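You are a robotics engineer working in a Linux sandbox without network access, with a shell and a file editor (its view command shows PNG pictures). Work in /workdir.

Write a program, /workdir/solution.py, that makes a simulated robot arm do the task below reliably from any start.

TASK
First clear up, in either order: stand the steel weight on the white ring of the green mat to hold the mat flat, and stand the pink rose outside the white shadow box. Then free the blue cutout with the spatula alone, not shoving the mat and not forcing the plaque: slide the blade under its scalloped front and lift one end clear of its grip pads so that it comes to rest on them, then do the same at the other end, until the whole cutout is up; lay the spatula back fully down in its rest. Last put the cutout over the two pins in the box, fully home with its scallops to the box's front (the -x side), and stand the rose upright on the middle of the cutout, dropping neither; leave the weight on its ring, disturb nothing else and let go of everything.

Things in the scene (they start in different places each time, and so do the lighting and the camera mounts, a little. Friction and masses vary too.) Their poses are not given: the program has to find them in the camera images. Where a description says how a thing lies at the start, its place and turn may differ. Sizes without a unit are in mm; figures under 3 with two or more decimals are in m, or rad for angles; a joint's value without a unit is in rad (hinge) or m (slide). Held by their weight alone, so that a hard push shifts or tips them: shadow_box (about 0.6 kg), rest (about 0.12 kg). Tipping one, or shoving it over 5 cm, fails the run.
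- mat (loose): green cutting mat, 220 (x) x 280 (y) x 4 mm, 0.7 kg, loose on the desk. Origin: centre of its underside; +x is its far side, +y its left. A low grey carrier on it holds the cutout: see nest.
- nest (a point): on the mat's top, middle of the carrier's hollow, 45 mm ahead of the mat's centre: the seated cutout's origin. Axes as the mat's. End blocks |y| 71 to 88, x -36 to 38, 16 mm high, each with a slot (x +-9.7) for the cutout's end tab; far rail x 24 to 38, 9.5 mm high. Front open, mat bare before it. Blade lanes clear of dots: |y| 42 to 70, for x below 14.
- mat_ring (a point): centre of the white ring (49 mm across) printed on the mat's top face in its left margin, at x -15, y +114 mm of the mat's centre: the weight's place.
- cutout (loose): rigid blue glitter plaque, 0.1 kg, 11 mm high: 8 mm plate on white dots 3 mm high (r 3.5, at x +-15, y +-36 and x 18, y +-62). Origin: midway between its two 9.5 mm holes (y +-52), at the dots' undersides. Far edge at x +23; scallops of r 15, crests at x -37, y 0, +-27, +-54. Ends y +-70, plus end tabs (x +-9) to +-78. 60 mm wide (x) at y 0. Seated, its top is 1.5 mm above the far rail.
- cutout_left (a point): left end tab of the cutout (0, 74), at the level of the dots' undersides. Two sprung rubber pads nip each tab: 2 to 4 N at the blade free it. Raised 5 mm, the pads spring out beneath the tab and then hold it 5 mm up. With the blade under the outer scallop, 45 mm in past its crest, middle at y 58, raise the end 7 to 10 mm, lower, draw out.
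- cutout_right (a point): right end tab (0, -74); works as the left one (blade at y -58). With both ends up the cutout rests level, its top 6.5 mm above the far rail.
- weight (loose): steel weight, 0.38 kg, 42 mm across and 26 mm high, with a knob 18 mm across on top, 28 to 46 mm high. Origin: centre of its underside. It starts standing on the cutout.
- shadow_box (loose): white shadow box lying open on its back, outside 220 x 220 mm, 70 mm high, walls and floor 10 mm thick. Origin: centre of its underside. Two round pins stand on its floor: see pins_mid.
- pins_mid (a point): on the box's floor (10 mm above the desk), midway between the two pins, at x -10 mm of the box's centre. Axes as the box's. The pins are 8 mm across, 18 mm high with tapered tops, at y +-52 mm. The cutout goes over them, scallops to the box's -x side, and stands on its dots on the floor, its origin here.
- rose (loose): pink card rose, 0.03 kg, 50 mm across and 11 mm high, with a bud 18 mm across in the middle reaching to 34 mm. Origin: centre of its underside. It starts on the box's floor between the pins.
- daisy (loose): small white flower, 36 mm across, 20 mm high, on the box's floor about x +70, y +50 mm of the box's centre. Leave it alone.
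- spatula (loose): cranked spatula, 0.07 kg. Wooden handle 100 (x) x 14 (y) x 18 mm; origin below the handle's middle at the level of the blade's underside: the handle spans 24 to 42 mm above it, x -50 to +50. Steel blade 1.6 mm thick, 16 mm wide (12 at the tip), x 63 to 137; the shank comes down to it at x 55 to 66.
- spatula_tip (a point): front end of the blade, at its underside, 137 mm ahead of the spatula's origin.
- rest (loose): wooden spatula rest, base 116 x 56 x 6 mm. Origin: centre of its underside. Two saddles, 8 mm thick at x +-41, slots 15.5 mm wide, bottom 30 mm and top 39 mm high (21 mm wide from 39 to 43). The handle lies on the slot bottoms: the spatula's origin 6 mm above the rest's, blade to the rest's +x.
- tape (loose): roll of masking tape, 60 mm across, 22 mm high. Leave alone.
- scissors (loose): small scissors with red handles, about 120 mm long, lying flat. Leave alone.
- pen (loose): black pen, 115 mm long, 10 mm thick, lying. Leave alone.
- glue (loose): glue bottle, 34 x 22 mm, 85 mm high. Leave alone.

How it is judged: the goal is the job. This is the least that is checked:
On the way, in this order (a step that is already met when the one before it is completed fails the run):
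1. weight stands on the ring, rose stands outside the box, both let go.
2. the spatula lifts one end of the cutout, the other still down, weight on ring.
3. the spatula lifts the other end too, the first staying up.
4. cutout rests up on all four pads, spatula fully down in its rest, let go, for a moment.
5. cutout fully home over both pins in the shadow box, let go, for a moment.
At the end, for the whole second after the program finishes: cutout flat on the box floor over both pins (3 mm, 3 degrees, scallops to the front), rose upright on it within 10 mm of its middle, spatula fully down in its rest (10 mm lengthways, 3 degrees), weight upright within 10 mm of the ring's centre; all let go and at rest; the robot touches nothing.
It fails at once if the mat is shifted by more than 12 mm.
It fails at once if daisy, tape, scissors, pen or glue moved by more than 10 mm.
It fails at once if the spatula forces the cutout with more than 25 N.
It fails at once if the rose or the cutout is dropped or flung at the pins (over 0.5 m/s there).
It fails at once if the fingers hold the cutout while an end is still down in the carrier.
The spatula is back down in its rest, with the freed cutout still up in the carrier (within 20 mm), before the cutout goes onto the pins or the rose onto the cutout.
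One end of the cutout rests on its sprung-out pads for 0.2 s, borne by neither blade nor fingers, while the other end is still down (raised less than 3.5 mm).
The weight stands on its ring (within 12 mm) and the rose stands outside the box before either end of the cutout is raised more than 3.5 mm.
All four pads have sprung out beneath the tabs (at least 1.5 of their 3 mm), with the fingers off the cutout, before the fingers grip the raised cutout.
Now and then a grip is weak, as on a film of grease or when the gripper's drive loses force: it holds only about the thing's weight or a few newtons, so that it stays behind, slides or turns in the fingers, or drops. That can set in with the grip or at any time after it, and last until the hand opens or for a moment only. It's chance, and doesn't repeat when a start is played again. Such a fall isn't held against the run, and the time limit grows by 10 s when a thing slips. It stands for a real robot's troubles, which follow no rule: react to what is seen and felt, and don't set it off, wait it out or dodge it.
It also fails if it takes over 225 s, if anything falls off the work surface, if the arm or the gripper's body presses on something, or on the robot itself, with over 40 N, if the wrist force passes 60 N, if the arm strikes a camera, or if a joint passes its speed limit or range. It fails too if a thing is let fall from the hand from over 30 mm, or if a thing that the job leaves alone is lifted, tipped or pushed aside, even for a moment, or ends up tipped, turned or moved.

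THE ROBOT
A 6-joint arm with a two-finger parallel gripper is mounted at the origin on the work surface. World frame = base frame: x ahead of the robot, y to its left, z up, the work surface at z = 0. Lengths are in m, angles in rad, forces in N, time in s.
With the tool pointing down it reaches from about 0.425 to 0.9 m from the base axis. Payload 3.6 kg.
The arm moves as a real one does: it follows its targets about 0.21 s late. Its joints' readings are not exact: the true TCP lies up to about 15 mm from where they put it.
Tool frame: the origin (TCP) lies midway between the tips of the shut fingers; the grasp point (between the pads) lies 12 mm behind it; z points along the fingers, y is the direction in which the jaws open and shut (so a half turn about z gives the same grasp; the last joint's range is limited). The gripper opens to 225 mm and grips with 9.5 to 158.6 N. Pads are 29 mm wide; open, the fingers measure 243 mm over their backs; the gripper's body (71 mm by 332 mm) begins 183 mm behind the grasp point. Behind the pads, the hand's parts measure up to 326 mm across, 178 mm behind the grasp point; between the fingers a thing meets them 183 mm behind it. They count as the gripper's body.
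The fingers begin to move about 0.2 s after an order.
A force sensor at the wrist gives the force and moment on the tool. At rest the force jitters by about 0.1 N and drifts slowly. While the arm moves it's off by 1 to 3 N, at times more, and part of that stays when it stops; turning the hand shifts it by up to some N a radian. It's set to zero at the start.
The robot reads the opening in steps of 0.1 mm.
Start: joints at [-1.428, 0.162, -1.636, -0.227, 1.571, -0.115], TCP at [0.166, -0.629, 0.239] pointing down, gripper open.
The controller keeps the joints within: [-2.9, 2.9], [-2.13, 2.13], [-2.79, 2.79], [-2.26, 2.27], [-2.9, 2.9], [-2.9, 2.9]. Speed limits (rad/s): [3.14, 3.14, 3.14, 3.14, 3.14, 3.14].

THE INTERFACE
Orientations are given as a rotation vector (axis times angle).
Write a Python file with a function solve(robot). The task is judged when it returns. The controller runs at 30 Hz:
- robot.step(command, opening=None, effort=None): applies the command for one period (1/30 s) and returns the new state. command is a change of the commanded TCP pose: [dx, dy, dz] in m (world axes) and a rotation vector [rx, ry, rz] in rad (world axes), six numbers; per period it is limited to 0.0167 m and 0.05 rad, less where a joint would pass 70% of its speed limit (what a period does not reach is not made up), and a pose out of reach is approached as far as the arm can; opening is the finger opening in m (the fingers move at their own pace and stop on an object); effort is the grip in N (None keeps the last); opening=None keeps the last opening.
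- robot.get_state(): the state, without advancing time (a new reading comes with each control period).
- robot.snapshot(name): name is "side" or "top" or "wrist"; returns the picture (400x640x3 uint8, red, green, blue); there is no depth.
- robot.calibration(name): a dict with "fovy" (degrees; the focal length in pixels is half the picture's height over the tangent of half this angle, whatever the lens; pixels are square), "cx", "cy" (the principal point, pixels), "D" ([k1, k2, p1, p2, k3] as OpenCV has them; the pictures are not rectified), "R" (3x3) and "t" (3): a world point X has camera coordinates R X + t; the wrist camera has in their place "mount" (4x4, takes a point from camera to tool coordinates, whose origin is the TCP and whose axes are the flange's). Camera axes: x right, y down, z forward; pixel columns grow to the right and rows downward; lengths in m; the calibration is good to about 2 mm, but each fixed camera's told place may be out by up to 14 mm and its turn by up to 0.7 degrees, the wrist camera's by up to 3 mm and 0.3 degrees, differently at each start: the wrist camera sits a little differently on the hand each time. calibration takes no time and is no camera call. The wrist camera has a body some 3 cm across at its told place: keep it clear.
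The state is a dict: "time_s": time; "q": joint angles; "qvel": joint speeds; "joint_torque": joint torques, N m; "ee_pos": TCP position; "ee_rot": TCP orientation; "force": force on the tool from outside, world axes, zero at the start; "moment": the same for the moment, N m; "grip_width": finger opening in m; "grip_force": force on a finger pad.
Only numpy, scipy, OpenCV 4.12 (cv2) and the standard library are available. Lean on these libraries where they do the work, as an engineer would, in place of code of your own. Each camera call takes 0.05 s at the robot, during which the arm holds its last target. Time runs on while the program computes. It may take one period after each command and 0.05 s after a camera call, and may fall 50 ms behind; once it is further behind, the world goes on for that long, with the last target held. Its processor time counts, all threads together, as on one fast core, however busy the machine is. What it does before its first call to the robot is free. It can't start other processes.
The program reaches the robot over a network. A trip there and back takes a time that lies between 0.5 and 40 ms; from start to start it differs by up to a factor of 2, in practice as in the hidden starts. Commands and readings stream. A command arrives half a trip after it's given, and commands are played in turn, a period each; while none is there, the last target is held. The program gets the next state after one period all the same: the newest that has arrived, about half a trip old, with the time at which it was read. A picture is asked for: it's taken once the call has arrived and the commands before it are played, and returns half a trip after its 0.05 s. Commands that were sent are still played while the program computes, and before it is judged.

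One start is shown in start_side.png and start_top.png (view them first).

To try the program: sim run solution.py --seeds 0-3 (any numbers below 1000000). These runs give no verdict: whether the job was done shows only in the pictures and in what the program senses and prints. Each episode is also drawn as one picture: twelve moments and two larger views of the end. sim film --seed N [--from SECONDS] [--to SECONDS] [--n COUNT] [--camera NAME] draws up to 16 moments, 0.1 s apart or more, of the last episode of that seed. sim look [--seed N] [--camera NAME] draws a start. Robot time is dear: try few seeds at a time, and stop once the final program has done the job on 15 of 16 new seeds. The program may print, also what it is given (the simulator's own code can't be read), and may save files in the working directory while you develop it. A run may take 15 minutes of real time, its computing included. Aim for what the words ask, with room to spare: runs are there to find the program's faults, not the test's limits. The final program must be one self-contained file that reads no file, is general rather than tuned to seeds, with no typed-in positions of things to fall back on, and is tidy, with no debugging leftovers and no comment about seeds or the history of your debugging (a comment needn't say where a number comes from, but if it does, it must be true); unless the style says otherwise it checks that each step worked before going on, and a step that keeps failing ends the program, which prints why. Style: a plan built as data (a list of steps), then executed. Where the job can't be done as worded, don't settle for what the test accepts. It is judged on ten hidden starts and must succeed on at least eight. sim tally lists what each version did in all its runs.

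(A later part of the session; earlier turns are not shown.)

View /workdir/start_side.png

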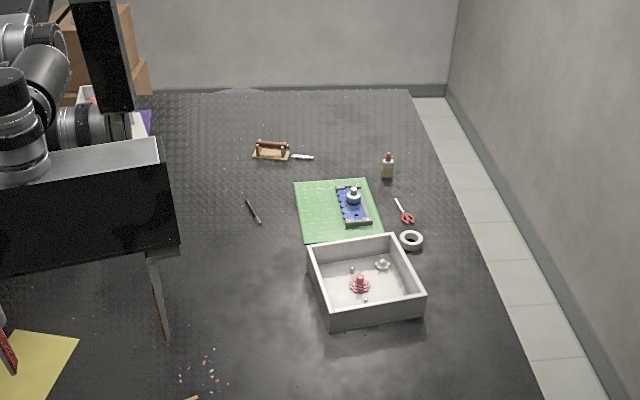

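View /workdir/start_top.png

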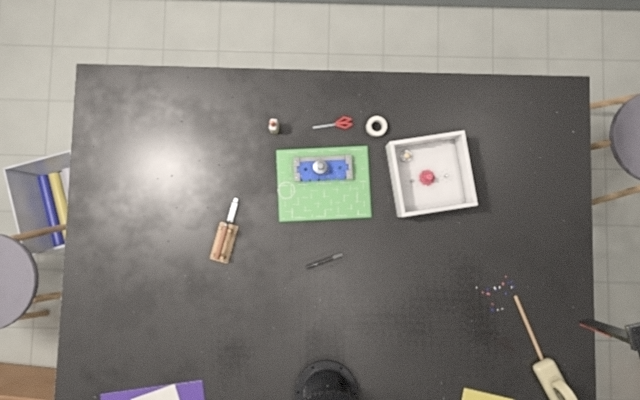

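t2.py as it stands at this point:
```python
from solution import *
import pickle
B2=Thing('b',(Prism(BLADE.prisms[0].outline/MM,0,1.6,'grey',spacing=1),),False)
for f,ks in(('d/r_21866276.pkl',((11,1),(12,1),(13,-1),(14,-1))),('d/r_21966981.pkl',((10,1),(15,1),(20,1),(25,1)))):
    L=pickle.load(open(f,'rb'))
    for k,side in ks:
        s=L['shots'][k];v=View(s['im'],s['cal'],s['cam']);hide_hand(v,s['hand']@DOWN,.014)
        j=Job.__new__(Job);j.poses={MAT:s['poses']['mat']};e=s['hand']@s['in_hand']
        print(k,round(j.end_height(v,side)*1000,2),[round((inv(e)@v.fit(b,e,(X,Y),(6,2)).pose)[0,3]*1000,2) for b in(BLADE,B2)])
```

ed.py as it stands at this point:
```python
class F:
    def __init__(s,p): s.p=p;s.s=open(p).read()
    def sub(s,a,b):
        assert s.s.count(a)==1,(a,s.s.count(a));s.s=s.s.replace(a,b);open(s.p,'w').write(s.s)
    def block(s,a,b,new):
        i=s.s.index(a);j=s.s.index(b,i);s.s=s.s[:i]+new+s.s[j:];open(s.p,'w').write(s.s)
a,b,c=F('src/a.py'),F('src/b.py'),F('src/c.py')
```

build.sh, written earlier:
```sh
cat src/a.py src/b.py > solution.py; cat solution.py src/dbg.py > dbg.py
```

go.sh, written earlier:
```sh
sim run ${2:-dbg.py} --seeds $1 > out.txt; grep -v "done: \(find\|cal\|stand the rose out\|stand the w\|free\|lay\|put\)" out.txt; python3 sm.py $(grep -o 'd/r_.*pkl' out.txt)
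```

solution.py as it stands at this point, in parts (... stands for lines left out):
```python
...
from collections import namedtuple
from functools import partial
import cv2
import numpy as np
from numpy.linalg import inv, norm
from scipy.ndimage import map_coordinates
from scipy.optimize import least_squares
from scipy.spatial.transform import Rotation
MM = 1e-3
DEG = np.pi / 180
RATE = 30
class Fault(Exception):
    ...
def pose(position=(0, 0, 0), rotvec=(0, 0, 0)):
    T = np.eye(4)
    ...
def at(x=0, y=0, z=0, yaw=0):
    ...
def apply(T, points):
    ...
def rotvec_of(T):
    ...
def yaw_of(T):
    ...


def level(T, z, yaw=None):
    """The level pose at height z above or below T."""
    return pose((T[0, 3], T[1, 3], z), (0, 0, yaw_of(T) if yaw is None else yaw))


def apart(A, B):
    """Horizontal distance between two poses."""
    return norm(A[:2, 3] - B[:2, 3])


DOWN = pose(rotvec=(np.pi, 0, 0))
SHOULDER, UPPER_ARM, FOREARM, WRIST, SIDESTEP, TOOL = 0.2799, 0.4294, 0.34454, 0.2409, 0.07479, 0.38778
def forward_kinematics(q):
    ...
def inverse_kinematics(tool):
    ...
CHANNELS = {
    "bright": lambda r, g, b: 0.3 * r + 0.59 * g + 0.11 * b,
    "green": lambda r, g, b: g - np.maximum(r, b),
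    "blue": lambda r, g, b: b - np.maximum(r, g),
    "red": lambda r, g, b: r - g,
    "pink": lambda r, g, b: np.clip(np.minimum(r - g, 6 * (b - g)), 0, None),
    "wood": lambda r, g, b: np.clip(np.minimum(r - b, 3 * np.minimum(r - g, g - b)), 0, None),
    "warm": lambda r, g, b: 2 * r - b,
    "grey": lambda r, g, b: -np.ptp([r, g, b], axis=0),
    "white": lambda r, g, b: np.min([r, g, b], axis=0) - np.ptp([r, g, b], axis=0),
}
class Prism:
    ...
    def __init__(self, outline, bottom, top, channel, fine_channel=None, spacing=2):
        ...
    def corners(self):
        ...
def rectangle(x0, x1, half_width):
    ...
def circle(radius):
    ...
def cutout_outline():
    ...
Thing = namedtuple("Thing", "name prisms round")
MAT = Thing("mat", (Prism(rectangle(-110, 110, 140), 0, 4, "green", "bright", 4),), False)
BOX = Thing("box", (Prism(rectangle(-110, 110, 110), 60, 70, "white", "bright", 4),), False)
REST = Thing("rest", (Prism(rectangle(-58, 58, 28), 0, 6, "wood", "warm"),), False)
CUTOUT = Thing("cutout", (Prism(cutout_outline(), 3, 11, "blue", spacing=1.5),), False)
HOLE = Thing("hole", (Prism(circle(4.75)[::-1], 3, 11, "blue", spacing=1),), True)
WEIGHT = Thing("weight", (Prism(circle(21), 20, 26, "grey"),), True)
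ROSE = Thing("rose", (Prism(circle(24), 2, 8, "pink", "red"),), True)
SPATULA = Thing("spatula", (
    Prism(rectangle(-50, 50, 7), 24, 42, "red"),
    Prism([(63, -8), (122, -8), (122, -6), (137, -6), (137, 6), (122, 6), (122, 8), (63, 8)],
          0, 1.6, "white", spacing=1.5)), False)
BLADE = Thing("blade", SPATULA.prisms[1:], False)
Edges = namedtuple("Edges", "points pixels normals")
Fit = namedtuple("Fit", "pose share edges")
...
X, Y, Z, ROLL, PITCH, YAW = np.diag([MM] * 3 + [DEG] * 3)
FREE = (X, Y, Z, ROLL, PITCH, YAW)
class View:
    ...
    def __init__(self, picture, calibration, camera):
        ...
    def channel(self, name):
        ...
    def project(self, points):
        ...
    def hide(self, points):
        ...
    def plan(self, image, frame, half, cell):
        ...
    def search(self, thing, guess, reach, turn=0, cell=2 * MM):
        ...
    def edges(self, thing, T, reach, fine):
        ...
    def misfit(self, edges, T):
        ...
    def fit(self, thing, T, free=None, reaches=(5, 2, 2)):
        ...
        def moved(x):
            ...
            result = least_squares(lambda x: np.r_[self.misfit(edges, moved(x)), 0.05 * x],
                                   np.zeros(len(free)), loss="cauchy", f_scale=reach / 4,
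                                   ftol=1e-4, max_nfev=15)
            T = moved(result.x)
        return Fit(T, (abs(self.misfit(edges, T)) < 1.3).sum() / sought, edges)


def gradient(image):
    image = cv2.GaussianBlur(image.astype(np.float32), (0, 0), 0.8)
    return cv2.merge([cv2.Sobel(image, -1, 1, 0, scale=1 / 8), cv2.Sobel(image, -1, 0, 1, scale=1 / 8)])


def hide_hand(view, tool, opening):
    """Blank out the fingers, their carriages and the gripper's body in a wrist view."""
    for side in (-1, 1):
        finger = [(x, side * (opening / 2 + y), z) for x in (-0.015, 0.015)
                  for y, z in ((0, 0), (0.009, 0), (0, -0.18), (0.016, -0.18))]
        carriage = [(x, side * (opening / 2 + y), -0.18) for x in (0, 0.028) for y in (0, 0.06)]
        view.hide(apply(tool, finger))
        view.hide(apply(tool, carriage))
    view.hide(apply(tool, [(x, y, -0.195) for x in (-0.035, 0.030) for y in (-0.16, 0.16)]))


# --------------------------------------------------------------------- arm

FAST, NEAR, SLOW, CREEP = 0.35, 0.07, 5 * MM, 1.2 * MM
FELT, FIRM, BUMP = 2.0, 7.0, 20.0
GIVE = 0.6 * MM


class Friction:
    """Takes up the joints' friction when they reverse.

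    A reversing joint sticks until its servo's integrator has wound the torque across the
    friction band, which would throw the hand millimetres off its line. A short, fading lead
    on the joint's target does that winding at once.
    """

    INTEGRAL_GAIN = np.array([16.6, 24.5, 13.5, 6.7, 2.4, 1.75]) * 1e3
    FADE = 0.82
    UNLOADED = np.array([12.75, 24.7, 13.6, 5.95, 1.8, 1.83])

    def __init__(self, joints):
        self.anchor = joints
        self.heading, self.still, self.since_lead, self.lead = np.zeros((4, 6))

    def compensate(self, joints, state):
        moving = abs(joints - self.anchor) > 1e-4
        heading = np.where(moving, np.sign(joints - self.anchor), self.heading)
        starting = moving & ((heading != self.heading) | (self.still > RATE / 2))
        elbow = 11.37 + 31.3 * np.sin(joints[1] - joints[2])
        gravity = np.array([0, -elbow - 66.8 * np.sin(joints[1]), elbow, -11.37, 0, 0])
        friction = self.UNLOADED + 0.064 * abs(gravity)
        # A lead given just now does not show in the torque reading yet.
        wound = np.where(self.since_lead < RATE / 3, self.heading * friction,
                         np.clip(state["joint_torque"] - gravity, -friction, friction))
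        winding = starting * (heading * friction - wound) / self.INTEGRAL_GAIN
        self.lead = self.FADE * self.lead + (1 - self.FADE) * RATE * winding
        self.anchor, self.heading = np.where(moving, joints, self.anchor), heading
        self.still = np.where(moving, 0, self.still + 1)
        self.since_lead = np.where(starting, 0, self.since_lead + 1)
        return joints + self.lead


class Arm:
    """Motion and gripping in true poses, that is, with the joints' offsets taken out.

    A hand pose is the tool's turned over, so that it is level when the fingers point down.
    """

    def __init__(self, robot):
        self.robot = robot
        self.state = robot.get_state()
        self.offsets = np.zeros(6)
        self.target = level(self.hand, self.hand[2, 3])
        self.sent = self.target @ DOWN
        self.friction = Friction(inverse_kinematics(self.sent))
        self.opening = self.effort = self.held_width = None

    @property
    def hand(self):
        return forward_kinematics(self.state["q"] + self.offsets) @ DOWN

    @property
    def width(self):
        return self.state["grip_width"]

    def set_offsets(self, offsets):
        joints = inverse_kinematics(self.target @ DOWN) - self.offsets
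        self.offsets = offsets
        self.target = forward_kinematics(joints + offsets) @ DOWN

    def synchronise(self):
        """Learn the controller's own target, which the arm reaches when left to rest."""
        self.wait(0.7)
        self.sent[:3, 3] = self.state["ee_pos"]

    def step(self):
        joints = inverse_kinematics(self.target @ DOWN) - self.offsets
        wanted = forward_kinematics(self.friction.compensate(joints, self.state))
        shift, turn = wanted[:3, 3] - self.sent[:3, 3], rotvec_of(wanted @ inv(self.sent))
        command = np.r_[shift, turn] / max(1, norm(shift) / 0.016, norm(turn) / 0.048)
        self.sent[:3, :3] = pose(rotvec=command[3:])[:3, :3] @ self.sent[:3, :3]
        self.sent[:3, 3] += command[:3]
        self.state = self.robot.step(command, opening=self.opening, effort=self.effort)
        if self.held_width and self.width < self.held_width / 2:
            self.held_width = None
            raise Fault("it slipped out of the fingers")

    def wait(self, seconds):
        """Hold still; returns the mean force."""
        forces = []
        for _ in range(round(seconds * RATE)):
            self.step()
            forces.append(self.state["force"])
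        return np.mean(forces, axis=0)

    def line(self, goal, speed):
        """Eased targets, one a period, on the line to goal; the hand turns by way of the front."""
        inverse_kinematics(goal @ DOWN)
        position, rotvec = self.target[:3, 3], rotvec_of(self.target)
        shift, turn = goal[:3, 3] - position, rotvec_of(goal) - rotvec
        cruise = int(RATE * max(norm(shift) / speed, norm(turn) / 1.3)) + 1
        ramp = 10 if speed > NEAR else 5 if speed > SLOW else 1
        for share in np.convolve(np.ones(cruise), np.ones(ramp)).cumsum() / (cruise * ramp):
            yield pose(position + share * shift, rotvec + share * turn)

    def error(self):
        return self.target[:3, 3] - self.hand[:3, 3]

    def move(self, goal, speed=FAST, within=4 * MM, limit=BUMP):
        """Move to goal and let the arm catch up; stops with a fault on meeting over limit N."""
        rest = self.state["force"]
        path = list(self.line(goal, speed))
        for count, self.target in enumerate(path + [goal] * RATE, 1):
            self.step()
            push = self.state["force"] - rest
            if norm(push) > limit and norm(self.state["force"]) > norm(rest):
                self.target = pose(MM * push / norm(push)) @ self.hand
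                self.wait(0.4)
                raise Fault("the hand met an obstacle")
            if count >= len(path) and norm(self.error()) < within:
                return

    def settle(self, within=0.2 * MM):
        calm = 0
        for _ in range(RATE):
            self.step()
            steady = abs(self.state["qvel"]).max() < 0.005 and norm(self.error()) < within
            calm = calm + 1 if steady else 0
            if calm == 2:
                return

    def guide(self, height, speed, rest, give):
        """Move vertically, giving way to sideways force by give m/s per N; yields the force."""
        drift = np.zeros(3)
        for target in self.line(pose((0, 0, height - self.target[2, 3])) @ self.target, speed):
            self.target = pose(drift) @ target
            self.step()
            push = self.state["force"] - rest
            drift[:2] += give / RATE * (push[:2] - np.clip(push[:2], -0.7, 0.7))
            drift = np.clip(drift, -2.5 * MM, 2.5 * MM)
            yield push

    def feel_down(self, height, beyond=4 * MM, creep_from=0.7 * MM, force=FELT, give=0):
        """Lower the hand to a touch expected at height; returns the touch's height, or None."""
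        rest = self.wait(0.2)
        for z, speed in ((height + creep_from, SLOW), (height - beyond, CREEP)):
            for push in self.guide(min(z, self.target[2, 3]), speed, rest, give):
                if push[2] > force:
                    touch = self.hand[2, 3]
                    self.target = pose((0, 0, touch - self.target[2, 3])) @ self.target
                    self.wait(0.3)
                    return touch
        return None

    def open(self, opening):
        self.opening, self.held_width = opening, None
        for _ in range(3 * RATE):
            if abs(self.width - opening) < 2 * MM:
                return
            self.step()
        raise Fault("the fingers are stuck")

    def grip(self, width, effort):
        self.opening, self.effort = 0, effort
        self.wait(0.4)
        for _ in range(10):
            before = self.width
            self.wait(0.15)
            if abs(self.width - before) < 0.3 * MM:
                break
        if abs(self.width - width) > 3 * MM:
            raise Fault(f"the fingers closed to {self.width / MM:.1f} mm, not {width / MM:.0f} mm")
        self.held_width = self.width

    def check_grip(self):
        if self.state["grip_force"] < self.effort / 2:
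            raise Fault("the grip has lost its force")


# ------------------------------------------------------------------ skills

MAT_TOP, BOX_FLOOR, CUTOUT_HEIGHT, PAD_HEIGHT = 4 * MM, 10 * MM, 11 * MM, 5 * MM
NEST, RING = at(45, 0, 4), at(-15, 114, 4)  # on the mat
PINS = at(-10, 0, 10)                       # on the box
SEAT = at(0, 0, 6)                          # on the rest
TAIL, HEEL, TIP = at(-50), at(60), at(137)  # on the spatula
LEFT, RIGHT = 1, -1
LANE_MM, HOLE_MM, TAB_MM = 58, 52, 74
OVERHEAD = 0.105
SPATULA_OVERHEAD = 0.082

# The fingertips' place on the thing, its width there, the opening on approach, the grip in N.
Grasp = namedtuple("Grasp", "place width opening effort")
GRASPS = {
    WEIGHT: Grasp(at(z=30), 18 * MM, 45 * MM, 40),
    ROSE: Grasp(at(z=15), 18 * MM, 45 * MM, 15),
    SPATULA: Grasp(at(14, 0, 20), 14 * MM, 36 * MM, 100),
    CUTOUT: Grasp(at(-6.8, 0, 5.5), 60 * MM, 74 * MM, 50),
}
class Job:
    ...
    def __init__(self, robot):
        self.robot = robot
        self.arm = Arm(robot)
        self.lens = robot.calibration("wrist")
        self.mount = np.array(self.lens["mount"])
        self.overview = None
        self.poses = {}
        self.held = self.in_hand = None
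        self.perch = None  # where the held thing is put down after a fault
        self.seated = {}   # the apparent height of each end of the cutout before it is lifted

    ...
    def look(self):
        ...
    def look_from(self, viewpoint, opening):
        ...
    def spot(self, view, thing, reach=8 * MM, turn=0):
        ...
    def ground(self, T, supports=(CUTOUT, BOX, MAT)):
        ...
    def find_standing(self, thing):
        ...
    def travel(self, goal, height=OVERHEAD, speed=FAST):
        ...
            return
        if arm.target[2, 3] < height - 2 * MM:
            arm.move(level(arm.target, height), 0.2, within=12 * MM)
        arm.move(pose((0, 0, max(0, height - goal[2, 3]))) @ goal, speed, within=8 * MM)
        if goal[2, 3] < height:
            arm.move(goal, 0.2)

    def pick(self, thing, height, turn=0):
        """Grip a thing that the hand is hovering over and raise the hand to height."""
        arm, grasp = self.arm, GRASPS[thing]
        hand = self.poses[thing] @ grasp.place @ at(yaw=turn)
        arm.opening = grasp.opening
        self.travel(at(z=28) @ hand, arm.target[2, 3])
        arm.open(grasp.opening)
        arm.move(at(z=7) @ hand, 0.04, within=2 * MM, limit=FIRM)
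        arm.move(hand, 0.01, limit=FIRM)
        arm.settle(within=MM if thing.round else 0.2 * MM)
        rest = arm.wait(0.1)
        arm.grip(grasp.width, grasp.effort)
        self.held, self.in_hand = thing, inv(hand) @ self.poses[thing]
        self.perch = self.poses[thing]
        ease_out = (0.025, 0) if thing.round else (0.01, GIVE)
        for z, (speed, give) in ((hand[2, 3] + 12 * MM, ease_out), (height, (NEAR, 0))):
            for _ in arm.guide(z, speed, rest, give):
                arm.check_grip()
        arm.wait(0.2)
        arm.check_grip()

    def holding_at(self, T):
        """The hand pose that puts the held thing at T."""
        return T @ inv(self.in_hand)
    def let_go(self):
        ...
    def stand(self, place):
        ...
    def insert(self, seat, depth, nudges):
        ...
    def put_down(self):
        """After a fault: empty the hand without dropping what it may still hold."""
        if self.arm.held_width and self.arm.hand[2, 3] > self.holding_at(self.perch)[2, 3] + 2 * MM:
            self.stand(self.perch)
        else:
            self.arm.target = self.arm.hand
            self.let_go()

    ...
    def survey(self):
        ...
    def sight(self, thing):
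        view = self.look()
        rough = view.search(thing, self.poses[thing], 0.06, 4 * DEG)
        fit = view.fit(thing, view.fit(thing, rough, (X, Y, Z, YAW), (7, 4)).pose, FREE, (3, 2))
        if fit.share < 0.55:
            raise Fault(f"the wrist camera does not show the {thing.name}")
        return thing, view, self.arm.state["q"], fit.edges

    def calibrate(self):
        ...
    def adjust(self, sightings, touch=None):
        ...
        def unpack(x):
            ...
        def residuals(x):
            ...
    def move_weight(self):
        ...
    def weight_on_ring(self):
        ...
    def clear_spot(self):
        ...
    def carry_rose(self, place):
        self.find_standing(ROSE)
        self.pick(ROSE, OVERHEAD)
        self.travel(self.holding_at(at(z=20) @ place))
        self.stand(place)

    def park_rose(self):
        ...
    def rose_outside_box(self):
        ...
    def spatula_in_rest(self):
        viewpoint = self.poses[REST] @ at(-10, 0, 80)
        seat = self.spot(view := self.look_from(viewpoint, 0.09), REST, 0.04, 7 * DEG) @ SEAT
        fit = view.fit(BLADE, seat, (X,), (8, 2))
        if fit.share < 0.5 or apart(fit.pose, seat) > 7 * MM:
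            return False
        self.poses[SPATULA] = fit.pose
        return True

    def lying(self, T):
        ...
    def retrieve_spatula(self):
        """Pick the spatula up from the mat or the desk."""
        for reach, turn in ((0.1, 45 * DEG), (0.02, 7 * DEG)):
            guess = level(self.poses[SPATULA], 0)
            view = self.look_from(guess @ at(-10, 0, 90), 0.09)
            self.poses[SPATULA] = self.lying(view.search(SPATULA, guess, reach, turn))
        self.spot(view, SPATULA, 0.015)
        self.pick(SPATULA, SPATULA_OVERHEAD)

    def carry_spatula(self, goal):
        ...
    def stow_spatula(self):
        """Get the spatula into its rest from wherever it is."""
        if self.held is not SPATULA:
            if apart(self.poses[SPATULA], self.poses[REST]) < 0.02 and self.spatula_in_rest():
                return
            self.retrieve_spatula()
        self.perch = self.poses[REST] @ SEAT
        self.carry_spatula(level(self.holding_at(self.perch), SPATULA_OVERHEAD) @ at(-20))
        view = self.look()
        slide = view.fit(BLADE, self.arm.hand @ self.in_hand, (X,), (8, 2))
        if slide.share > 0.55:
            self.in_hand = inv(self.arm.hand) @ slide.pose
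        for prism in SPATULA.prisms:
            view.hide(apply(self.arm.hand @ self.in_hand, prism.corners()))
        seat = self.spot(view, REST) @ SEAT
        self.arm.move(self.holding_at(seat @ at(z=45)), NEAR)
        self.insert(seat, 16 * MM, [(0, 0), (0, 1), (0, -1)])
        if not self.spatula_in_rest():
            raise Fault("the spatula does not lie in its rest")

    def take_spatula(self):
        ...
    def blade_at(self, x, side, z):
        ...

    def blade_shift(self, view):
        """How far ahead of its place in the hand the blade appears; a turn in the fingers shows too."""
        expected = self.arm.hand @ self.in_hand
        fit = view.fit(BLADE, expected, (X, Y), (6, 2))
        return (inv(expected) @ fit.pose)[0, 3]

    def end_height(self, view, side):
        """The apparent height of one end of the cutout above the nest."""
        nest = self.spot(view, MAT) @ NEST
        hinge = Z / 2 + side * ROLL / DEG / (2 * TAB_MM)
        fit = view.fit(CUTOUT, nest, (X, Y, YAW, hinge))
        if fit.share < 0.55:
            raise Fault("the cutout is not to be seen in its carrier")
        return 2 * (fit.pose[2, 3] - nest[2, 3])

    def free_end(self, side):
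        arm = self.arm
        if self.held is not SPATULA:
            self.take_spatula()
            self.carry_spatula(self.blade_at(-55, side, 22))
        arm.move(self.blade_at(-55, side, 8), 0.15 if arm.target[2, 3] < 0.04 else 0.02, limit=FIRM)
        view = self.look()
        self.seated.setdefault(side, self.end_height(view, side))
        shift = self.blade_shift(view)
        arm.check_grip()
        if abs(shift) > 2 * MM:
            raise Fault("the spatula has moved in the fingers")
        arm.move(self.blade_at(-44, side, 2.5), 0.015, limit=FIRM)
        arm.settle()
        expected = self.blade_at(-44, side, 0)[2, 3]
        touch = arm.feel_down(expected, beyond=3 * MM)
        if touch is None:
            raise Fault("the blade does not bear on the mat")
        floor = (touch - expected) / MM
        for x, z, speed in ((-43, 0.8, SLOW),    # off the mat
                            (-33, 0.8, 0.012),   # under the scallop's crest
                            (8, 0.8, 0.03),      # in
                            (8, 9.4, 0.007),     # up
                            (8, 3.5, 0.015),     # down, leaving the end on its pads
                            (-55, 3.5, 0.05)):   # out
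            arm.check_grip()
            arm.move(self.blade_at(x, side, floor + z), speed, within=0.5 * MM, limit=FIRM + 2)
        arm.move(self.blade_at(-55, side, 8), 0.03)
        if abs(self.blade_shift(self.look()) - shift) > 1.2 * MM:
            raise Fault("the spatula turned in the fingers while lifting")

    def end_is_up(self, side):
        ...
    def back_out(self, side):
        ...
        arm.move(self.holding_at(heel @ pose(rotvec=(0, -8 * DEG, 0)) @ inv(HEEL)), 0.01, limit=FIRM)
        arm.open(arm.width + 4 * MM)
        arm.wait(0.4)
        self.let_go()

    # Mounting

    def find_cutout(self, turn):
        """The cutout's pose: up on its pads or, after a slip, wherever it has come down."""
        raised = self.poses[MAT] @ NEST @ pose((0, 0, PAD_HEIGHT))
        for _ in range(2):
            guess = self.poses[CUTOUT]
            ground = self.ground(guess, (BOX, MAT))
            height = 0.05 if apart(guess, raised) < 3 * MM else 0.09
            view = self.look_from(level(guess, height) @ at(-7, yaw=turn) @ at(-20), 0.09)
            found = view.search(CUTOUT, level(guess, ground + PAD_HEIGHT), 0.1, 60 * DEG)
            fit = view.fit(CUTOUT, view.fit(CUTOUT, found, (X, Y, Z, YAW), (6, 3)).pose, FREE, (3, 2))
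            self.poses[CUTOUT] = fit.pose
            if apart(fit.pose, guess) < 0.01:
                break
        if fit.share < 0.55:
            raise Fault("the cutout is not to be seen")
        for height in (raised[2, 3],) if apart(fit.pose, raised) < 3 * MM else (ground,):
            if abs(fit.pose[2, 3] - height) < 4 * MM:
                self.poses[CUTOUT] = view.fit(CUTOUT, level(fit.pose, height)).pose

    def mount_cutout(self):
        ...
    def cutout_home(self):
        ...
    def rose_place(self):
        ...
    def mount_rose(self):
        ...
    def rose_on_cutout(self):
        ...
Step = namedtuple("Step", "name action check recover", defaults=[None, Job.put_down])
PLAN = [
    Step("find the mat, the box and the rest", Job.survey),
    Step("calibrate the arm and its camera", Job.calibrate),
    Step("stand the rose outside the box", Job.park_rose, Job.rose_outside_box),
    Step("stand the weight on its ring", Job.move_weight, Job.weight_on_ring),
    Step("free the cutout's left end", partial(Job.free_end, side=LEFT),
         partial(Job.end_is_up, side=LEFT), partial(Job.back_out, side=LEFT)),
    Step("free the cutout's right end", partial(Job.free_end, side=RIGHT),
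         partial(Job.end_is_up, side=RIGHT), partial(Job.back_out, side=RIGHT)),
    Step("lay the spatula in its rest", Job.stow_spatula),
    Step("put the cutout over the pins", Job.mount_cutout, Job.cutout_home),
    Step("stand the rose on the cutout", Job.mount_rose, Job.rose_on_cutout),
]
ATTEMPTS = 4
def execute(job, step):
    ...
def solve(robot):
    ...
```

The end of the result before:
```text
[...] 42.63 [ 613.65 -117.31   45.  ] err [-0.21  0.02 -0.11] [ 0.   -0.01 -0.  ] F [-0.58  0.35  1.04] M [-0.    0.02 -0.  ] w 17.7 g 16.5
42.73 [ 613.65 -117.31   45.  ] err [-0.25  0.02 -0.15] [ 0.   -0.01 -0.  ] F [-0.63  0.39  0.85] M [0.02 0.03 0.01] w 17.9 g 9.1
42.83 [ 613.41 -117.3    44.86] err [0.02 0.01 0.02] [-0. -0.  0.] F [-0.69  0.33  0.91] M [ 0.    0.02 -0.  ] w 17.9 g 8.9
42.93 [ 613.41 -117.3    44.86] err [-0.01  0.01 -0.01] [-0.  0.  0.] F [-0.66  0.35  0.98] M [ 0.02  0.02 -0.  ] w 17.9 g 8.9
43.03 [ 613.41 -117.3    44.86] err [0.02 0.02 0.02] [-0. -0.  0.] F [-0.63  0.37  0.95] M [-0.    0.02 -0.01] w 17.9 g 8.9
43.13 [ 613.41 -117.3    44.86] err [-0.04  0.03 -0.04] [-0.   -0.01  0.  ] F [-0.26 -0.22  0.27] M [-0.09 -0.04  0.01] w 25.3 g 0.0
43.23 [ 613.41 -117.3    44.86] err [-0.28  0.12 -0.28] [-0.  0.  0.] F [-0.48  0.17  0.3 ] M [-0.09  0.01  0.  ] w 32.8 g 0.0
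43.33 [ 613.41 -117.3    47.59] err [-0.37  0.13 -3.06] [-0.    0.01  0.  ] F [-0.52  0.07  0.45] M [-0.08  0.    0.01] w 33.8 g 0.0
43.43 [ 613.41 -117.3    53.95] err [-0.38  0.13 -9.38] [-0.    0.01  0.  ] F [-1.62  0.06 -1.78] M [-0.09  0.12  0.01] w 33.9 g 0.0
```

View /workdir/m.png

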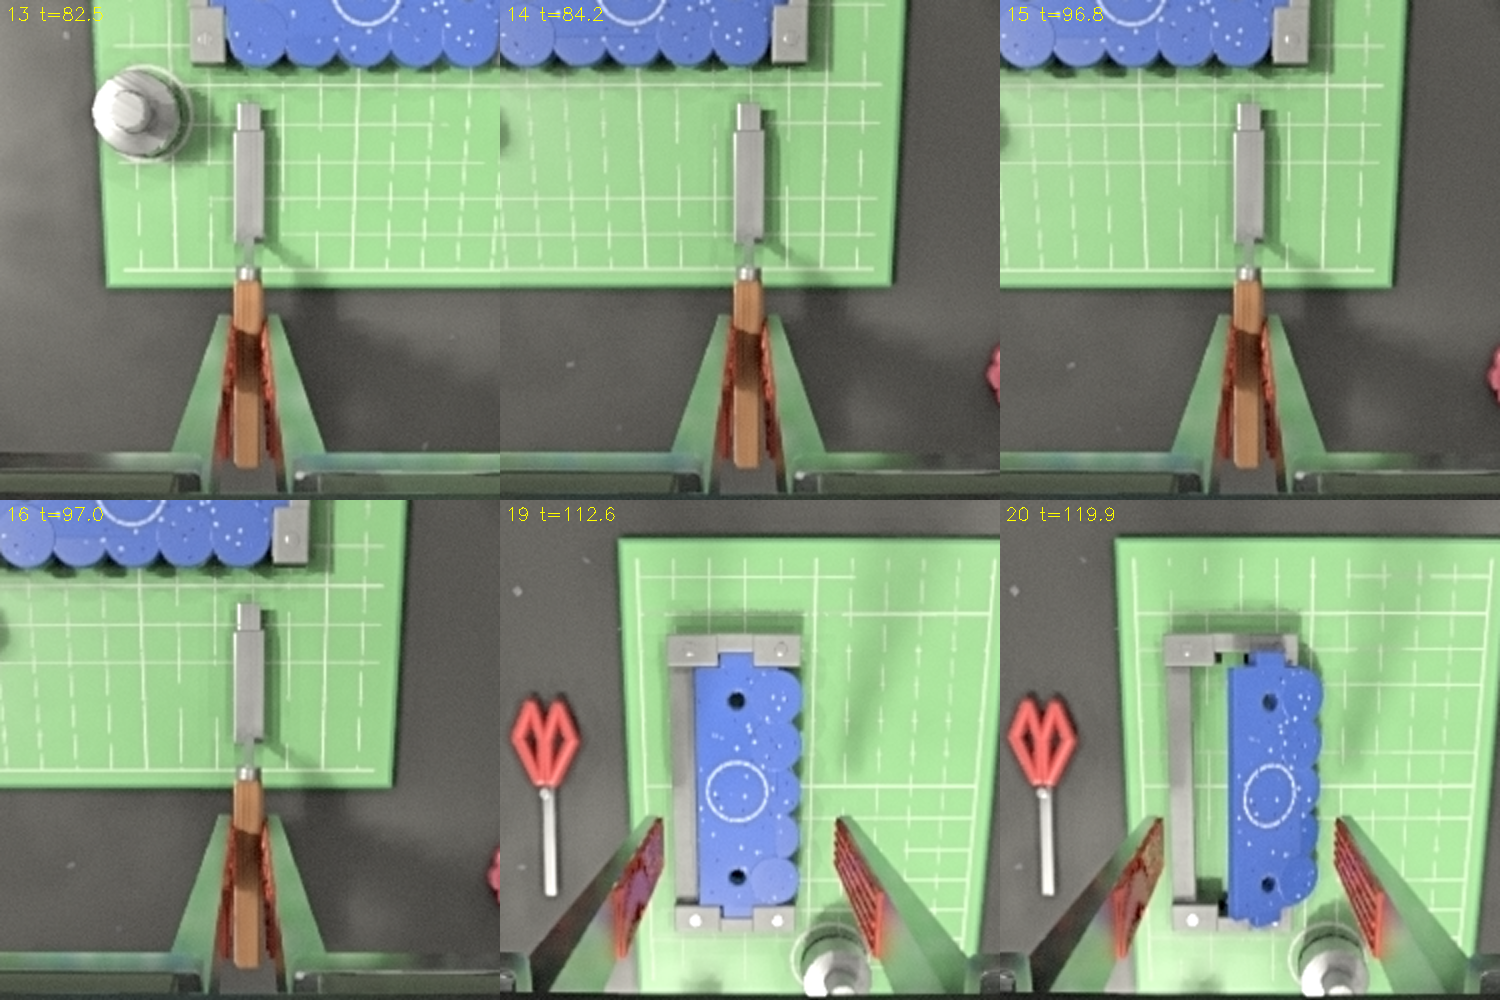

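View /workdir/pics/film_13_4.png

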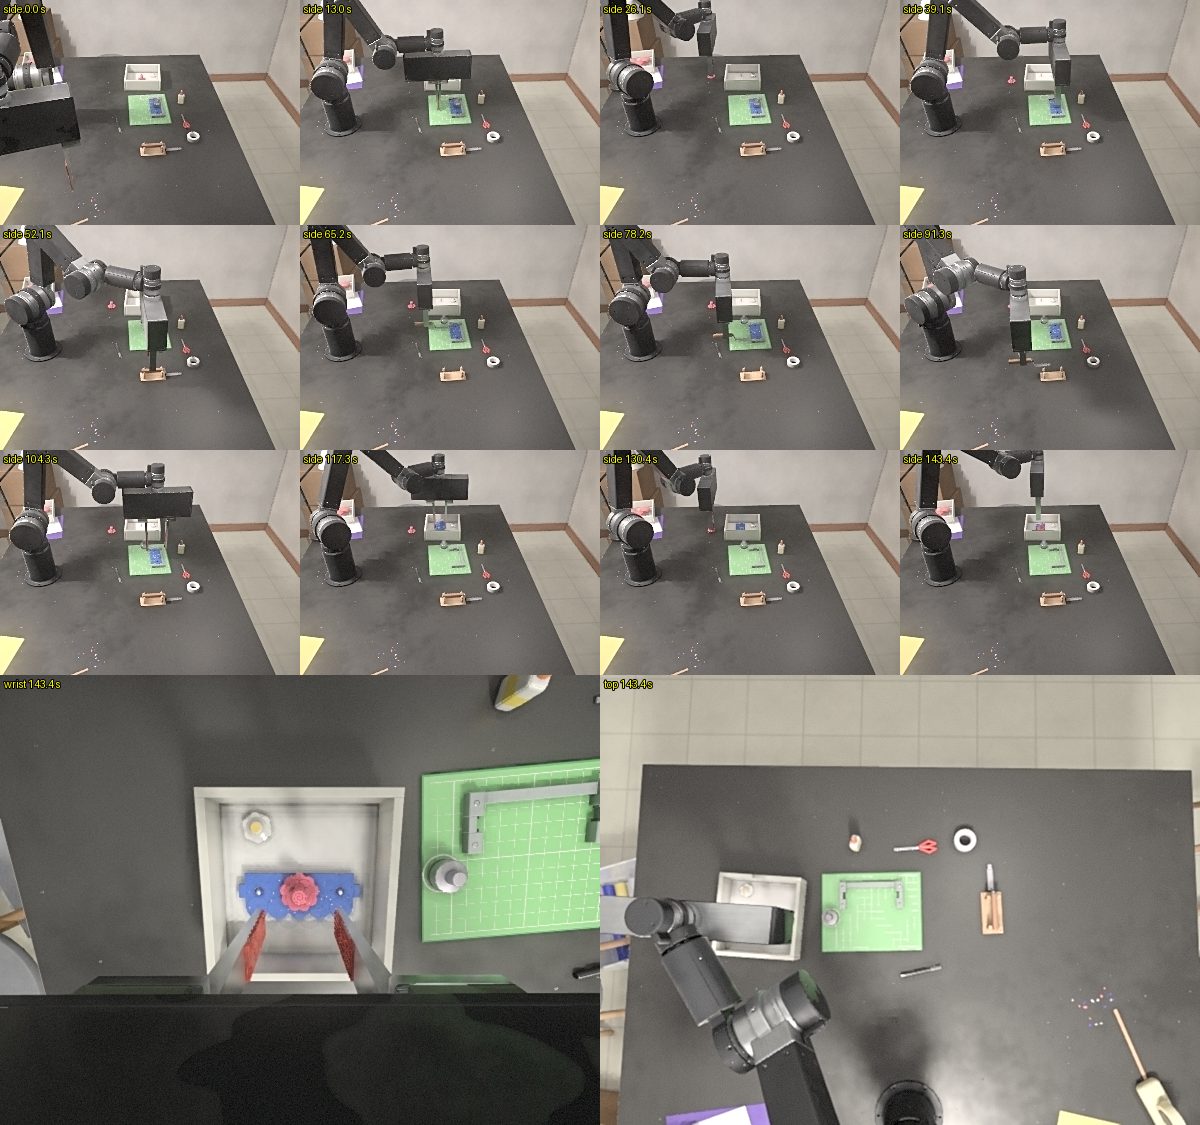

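```bash
cd /workdir; cat > t2.py <<'E'
from solution import *
import pickle,glob,copy
np.set_printoptions(precision=1,suppress=True,linewidth=200)
D=[]
for f in sorted(glob.glob('d/r_*')):
    L=pickle.load(open(f,'rb'));E=L['ev'];ks=[E[i-1][2] for i,e in enumerate(E) if e[1]=='END']
    if '21866276' in f: ks=[11,12,13,14]
    if len(ks)!=4 or '21966981' in f: continue
    r=[]
    for k in ks:
        s=L['shots'][k];v=View(s['im'],s['cal'],s['cam']);hide_hand(v,s['hand']@DOWN,.014);r.append((v,v.fit(MAT,s['poses']['mat'],(X,Y,Z,YAW)).pose@NEST))
    D.append(r)
def mk(bot,holes,ch='blue',keep=None):
    p=Prism(cutout_outline(),bot,11,'blue',ch,spacing=1.)
    if keep is not None: m=keep(p);p.points=p.points[m];p.normals=p.normals[m]
    return Thing('c',(p,*[Prism(np.array(circle(4.75)[::-1])+(0,y),bot,11,'blue',holes,spacing=.7) for y in((52,-52) if holes else ())]),False)
CHANNELS['b']=lambda r,g,b:b
CHANNELS['b2']=lambda r,g,b:2*b-g-.5*r
ns=lambda p:p.normals[:,0]>-.2
for name,th in dict(base=mk(3,0),top=mk(11,0),bot=mk(-5,0),noscal=mk(3,0,keep=ns),holes=mk(3,'blue'),topholes=mk(11,'blue'),tb=mk(11,'b','b2'),nsh=mk(11,'b',keep=ns),nsh2=mk(11,'b','b2',keep=ns)).items():
    R=[]
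    for r in D:
        o=[]
        for (v,nest),side in zip(r,(1,1,-1,-1)):
            h=lambda s:Z/2+s*ROLL/DEG/148
            T=nest@pose(*np.split(h(1)*5*(side<0),2));F=v.fit(th,T,(X,Y,YAW,h(side)));o.append(2000*(F.pose[2,3]-T[2,3]))
        R.append(o)
    R=np.array(R);d=np.r_[R[:,1]-R[:,0],R[:,3]-R[:,2]];print(name,R.mean(0),R.std(0),d,round(d.std(),2))
E
python3 t2.py
```

```text
base [-1.9  3.6 -0.8  4.5] [0.5 0.4 0.7 0.6] [5.8 5.8 5.9 4.7 5.9 4.2 5.1 5.9] 0.61
top [0.4 5.5 0.9 6.5] [0.8 0.4 0.7 0.5] [5.9 4.8 5.4 4.1 6.  4.5 5.9 6.2] 0.75
bot [-4.6  0.9 -3.1  2.1] [0.8 0.6 0.8 0.4] [5.5 6.3 4.5 5.4 5.  4.5 5.8 5.6] 0.59
noscal [-6.1  5.2 -0.8  5.7] [5.7 2.8 1.6 0.8] [ 7.6 19.7  7.1 11.1  6.9  5.3  7.2  6.7] 4.35
holes [-1.9  3.5 -1.1  4.6] [0.7 0.5 0.6 0.5] [5.8 5.9 5.7 4.4 5.8 4.5 5.6 6.6] 0.69
topholes [0.2 5.5 0.6 6.3] [1.  0.2 0.7 0.6] [6.1 5.1 5.9 3.8 5.9 4.8 5.7 6.6] 0.83
tb [-5.9  2.3 -5.5  2.9] [1.5 2.  1.9 2.7] [ 8.   9.3  8.3  7.2  9.1 10.2  5.6  8.9] 1.31
nsh [-4.3  2.8 -0.9  5.2] [4.  3.1 1.3 0.7] [7.  6.8 5.8 8.9 6.7 3.8 6.7 7.2] 1.32
nsh2 [-16.6  -3.1 -10.   -1.5] [6.9 2.8 2.1 3.4] [ 8.3 19.5  9.5 16.6 11.1  9.   5.1  8.8] 4.44
```

```bash
cd /workdir; python3 - <<'E'
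from ed import *
a.block('    def fit(','\n\ndef gradient','''    def fit(self, thing, T, free=None, reaches=(5, 2, 2), also=()):
        """Fit the thing's outline, in other views also; share tells how much of it was found."""
        free = np.array(free or ((X, Y) if thing.round else (X, Y, YAW)))
        views = (self, *also)

        def moved(x):
            return T @ pose(*np.split(x @ free, 2))

        def misfits(trial):
            return np.concatenate([view.misfit(found, trial) for view, found in zip(views, edges)])

        for reach in reaches:
            edges, sought = zip(*(view.edges(thing, T, reach, fine=reach <= 2) for view in views))
            if min(len(found.points) for found in edges) < 8:
                return Fit(T, 0, edges[0])
            result = least_squares(lambda x: np.r_[misfits(moved(x)), 0.05 * x], np.zeros(len(free)),
                                   loss="cauchy", f_scale=reach / 4, ftol=1e-4, max_nfev=15)
            T = moved(result.x)
        return Fit(T, (abs(misfits(T)) < 1.3).sum() / sum(sought), edges[0])
''')
a.sub('''def apart(''','''def tilt_of(T):
    return np.arccos(min(1, T[2, 2]))


def apart(''')
a.sub('''def hide_hand(''','''def triangulate(views, points):
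    """Where the rays from the views' cameras through the points meet."""
    eyes = np.array([view.camera[:3, 3] for view in views])
    across = [np.eye(3) - np.outer(ray, ray) / (ray @ ray) for ray in points - eyes]
    return np.linalg.solve(sum(across), sum(A @ eye for A, eye in zip(across, eyes)))


def hide_hand(''')
b.sub("self.width < self.held_width / 2","self.width < self.held_width - 2.5 * MM")
b.sub("        self.opening, self.effort = 0, effort\n",'''        """Close only a little past width, so that a thing that slips is not flicked away."""
        self.opening, self.effort = width - 5 * MM, effort
''')
b.sub("< self.effort / 2","< 0.75 * self.effort")
c.sub("60 * MM, 74 * MM, 50","60 * MM, 82 * MM, 50")
c.sub("        self.seated = {} ","        self.slipped = set()\n        self.seated = {} ")
c.block("    def pick(","        rest = arm.wait(0.1)",'''    def pick(self, thing, height, turn=0):
        """Grip a thing that the hand is hovering over and raise the hand to height."""
        arm, grasp = self.arm, GRASPS[thing]
        hand = self.poses[thing] @ grasp.place @ at(yaw=turn)
        if tilt_of(hand) > MAX_TILT:
            upright = level(hand, hand[2, 3])
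            hand = upright @ pose(rotvec=rotvec_of(inv(upright) @ hand) * MAX_TILT / tilt_of(hand))
        arm.opening = grasp.opening
        self.travel(at(z=28) @ hand, arm.target[2, 3])
        arm.open(grasp.opening)
        arm.move(at(z=18 if thing in self.slipped else 2.5) @ hand, 0.04, within=MM, limit=FIRM)
        touch = arm.feel_down(hand[2, 3], beyond=0, creep_from=0)
        if touch is not None:
            if touch > hand[2, 3] + 4 * MM:
                raise Fault(f"the fingers cannot get round the {thing.name}")
            hand = at(z=0.4) @ arm.target
            arm.move(hand, SLOW)
        arm.settle(within=MM if thing.round else 0.3 * MM)
''')
c.sub("SPATULA_OVERHEAD = 0.082\n","SPATULA_OVERHEAD = 0.082\nOVER_BOX_WALL = 0.08\nMAX_TILT = 25 * DEG\n")
c.sub('''        if self.arm.held_width and self.arm.hand''','''        self.slipped.add(self.held)
        if self.arm.held_width and self.arm.hand''')
c.sub('''        self.pick(ROSE, OVERHEAD)
        self.travel(self.holding_at(at(z=20) @ place))''','''        height = OVER_BOX_WALL + GRASPS[ROSE].place[2, 3]
        self.pick(ROSE, height)
        self.travel(self.holding_at(at(z=20) @ place), height, speed=0.2)''')
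c.sub('''        self.spot(view, SPATULA, 0.015)
''','''        self.spot(view, SPATULA, 0.015)
        self.slipped.add(SPATULA)
''')
c.sub('''        self.poses[SPATULA] = fit.pose
''','''        self.poses[SPATULA] = fit.pose
        self.slipped.discard(SPATULA)
''')
c.block("    def end_height","    def free_end",'''    def end_height(self, view, side):
        """The apparent height of one end of the cutout above the nest."""
        lifts = {end: Z / 2 + end * ROLL / DEG / (2 * TAB_MM) for end in (LEFT, RIGHT)}
        before = view.fit(MAT, self.spot(view, MAT), (X, Y, Z, YAW)).pose @ NEST
        if -side in self.seated:
            before = before @ pose(*np.split(lifts[-side] * PAD_HEIGHT / MM, 2))
        fit = view.fit(CUTOUT, before, (X, Y, YAW, lifts[side]))
        if fit.share < 0.55:
            raise Fault("the cutout is not to be seen in its carrier")
        return 2 * (fit.pose[2, 3] - before[2, 3])

''')
c.block("    def find_cutout","        view = self.look()\n        # The outline",'''    def find_raised_cutout(self, turn):
        """Whether the cutout rests on its pads in the carrier."""
        raised = self.poses[MAT] @ NEST @ pose((0, 0, PAD_HEIGHT))
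        if apart(self.poses[CUTOUT], raised) > 0.01:
            return False
        view = self.look_from(raised @ at(-7, 0, 55, turn) @ at(-20), 0.09)
        fit = view.fit(CUTOUT, raised)
        if fit.share < 0.8 or apart(fit.pose, raised) > 3 * MM:
            return False
        self.poses[CUTOUT] = fit.pose
        return True

    def find_fallen_cutout(self, turn):
        """Find the cutout, which may lean on something, from two sides."""
        views = []
        for across in (-60, 60):
            viewpoint = level(self.poses[CUTOUT], OVERHEAD) @ at(yaw=turn) @ at(-65, across)
            view = self.look_from(viewpoint, GRASPS[CUTOUT].opening)
            self.poses[CUTOUT] = view.search(CUTOUT, level(self.poses[CUTOUT], 0.015), 0.12, 60 * DEG)
            views.append((view, apply(self.poses[CUTOUT], (0, 0, CUTOUT_HEIGHT))))
        (first, second), middles = zip(*views)
        top = pose(triangulate((first, second), np.array(middles)), (0, 0, yaw_of(self.poses[CUTOUT])))
        fits = []
        for roll, pitch in ((0, 0), (25, 0), (-25, 0), (0, 30), (0, -30)):
            guess = top @ pose(rotvec=(roll * DEG, pitch * DEG, 0)) @ pose((0, 0, -CUTOUT_HEIGHT))
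            guess = first.search(CUTOUT, guess, 0.02, 13 * DEG)
            fits.append(first.fit(CUTOUT, guess, FREE, (10, 6, 3, 2), also=[second]))
        fit = max(fits, key=lambda fit: fit.share)
        if fit.share < 0.6:
            raise Fault("the cutout is not to be seen lying face up")
        self.poses[CUTOUT] = fit.pose

    def mount_cutout(self):
        arm, side = self.arm, np.sign(self.poses[BOX][1, 3])
        turn, height = side * 90 * DEG, OVER_BOX_WALL + 10 * MM
        if not self.find_raised_cutout(turn):
            self.find_fallen_cutout(turn)
        if tilt_of(self.poses[CUTOUT]) > MAX_TILT:
            # Too steep for a square grip: lay it flat on the bare mat first.
            self.pick(CUTOUT, height + 0.02, turn)
            self.stand(self.poses[MAT] @ at(-50, -10, 4))
            self.find_fallen_cutout(turn)
        self.pick(CUTOUT, height, turn)
        self.perch = self.poses[BOX] @ PINS
        self.travel(self.holding_at(self.perch @ at(z=24)), height, speed=0.25)
''')
c.sub('''        arm.wait(0.2)
        arm.check_grip()
''','''        arm.move(level(arm.target, height), within=8 * MM)
        arm.check_grip()
''')
E
sh build.sh; sh go.sh 5-8
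```

```text
seed 5: ran (142.89 s, 0.83 s of it while the program computed)
  peaks (forces smoothed over 0.04 s; joint_speed as a share of its limit): {'wrist_N': 11.41, 'joint_speed': 0.42}
  printed:
    141.2 s  done: stand the rose on the cutout
    d/r_22037813.pkl
seed 6: ran (143.4 s, 0.84 s of it while the program computed)
  peaks (forces smoothed over 0.04 s; joint_speed as a share of its limit): {'wrist_N': 14.38, 'joint_speed': 0.4}
  printed:
    141.7 s  done: stand the rose on the cutout
    d/r_22037482.pkl
seed 7: ran (163.17 s, 1.07 s of it while the program computed)
  peaks (forces smoothed over 0.04 s; joint_speed as a share of its limit): {'wrist_N': 12.27, 'joint_speed': 0.59}
  printed:
     23.7 s  could not stand the rose outside the box: the grip has lost its force
     50.2 s  could not stand the weight on its ring: the grip has lost its force
    161.5 s  done: stand the rose on the cutout
    d/r_22041218.pkl
seed 8: ran (145.82 s, 1.17 s of it while the program computed)
  peaks (forces smoothed over 0.04 s; joint_speed as a share of its limit): {'wrist_N': 14.2, 'joint_speed': 0.56}
  printed:
    144.1 s  done: stand the rose on the cutout
    d/r_22038444.pkl
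seed 5 drawn, picture: /workdir/pics/film_17_5.png
seed 6 drawn, picture: /workdir/pics/film_17_6.png
seed 7 drawn, picture: /workdir/pics/film_17_7.png
seed 8 drawn, picture: /workdir/pics/film_17_8.png
4 run
d/r_22037813.pkl
 touch [(1.48, 9.1), (None, 0.5), (0.66, 3.3), (None, 0.6), (-0.01, 3.0), (None, 0.6), (-0.75, 2.0), (-0.76, 2.2), (-0.01, 6.1), (None, 0.3), (-0.27, 6.8), (None, 0.4), (-0.79, 3.3)]
 END [-1.72, 4.01, -1.17, 4.59] SHIFT [-0.98, -0.8, -1.06, -0.91]
 minshare {'blade': 0.88, 'box': 1.0, 'cutout': 0.99, 'hole': 1.0, 'mat': 0.9, 'rest': 0.95, 'rose': 0.95, 'weight': 0.91}
 inhand [array([-0.2, -0.1, -0. ])] home [array([ 0.4, -0.1, -0.8,  0. ])] box [ 449.6 -292.8    7.7] [ 449.7 -292.9    7.7] mat [552.1 118.7] [552.  118.6] [551.9 118.7] [551.8 118.5] [552.1 119.5] [552.  119.5] [552.1 119.5] [552.  119.4]
 weak [] minq3 -2.57
d/r_22037482.pkl
 touch [(-0.27, 12.4), (None, 0.6), (-0.4, 2.8), (None, 0.6), (0.22, 3.8), (None, 0.4), (0.44, 3.2), (0.36, 2.5), (-0.01, 6.3), (None, 0.5), (-0.12, 6.3), (None, 0.4), (0.4, 3.5)]
 END [-2.15, 2.46, -2.02, 2.87] SHIFT [-0.29, -0.36, -0.36, -0.32]
 minshare {'blade': 0.92, 'box': 0.98, 'cutout': 0.98, 'hole': 1.0, 'mat': 0.92, 'rest': 0.93, 'rose': 0.99, 'weight': 0.95}
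 inhand [array([-0.1, -0.3, -0. ])] home [array([ 0.6, -0.1, -1.3,  0. ])] box [ 394.6 -421.4    6.6] [ 394.7 -421.5    6.6] mat [484. -68.] [484.1 -67.9] [483.9 -68. ] [484.1 -67.9] [483.4 -68.3] [483.5 -68.3] [483.4 -68.2] [483.6 -68.3]
 weak [] minq3 -2.76
d/r_22041218.pkl
 touch [(0.51, 9.9), (None, 0.5), (None, 0.5), (-0.03, 3.2), (None, 0.5), (None, 0.6), (0.13, 3.8), (None, 0.4), (-0.47, 2.7), (-0.41, 2.5), (0.02, 6.7), (None, 0.4), (0.04, 7.2), (None, 0.5), (np.float64(0.0), 3.2)]
 END [0.08, 4.65, -0.17, 4.74] SHIFT [-0.35, -0.39, -0.37, -0.38]
 minshare {'blade': 0.9, 'box': 1.0, 'cutout': 0.98, 'hole': 1.0, 'mat': 0.93, 'rest': 0.94, 'rose': 0.95, 'weight': 0.74}
 inhand [array([ 0.3, -0. , -0. ])] home [array([ 0.2,  0.1, -1.4, -0. ])] box [489.7 258.5   1.4] [489.8 258.6   1.4] mat [528.1 -63.1] [528.1 -63.1] [528. -63.] [528. -63.] [527.8 -63. ] [527.9 -63. ] [527.7 -62.9] [527.8 -63. ]
 weak [] minq3 -2.65
d/r_22038444.pkl
 touch [(0.12, 11.8), (None, 0.6), (0.29, 3.9), (None, 0.4), (0.09, 3.9), (None, 0.6), (0.18, 1.8), (0.27, 2.1), (0.04, 6.4), (None, 0.4), (-0.32, 5.5), (None, 0.4), (-0.22, 3.2)]
 END [-2.94, 3.16, -2.09, 4.71] SHIFT [0.17, 0.16, 0.07, 0.12]
 minshare {'blade': 0.94, 'box': 1.0, 'cutout': 0.98, 'hole': 1.0, 'mat': 0.92, 'rest': 0.93, 'rose': 0.96, 'weight': 0.95}
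 inhand [array([-0.2,  0.3,  0. ])] home [array([ 1. , -0.5, -2.6,  0. ])] box [605.7 369.9  -1.9] [605.7 370.   -1.9] mat [495.8  54.6] [496.   54.7] [495.8  54.6] [495.9  54.7] [495.7  54. ] [495.7  54. ] [495.6  54. ] [495.6  54. ]
 weak [] minq3 -2.75
```

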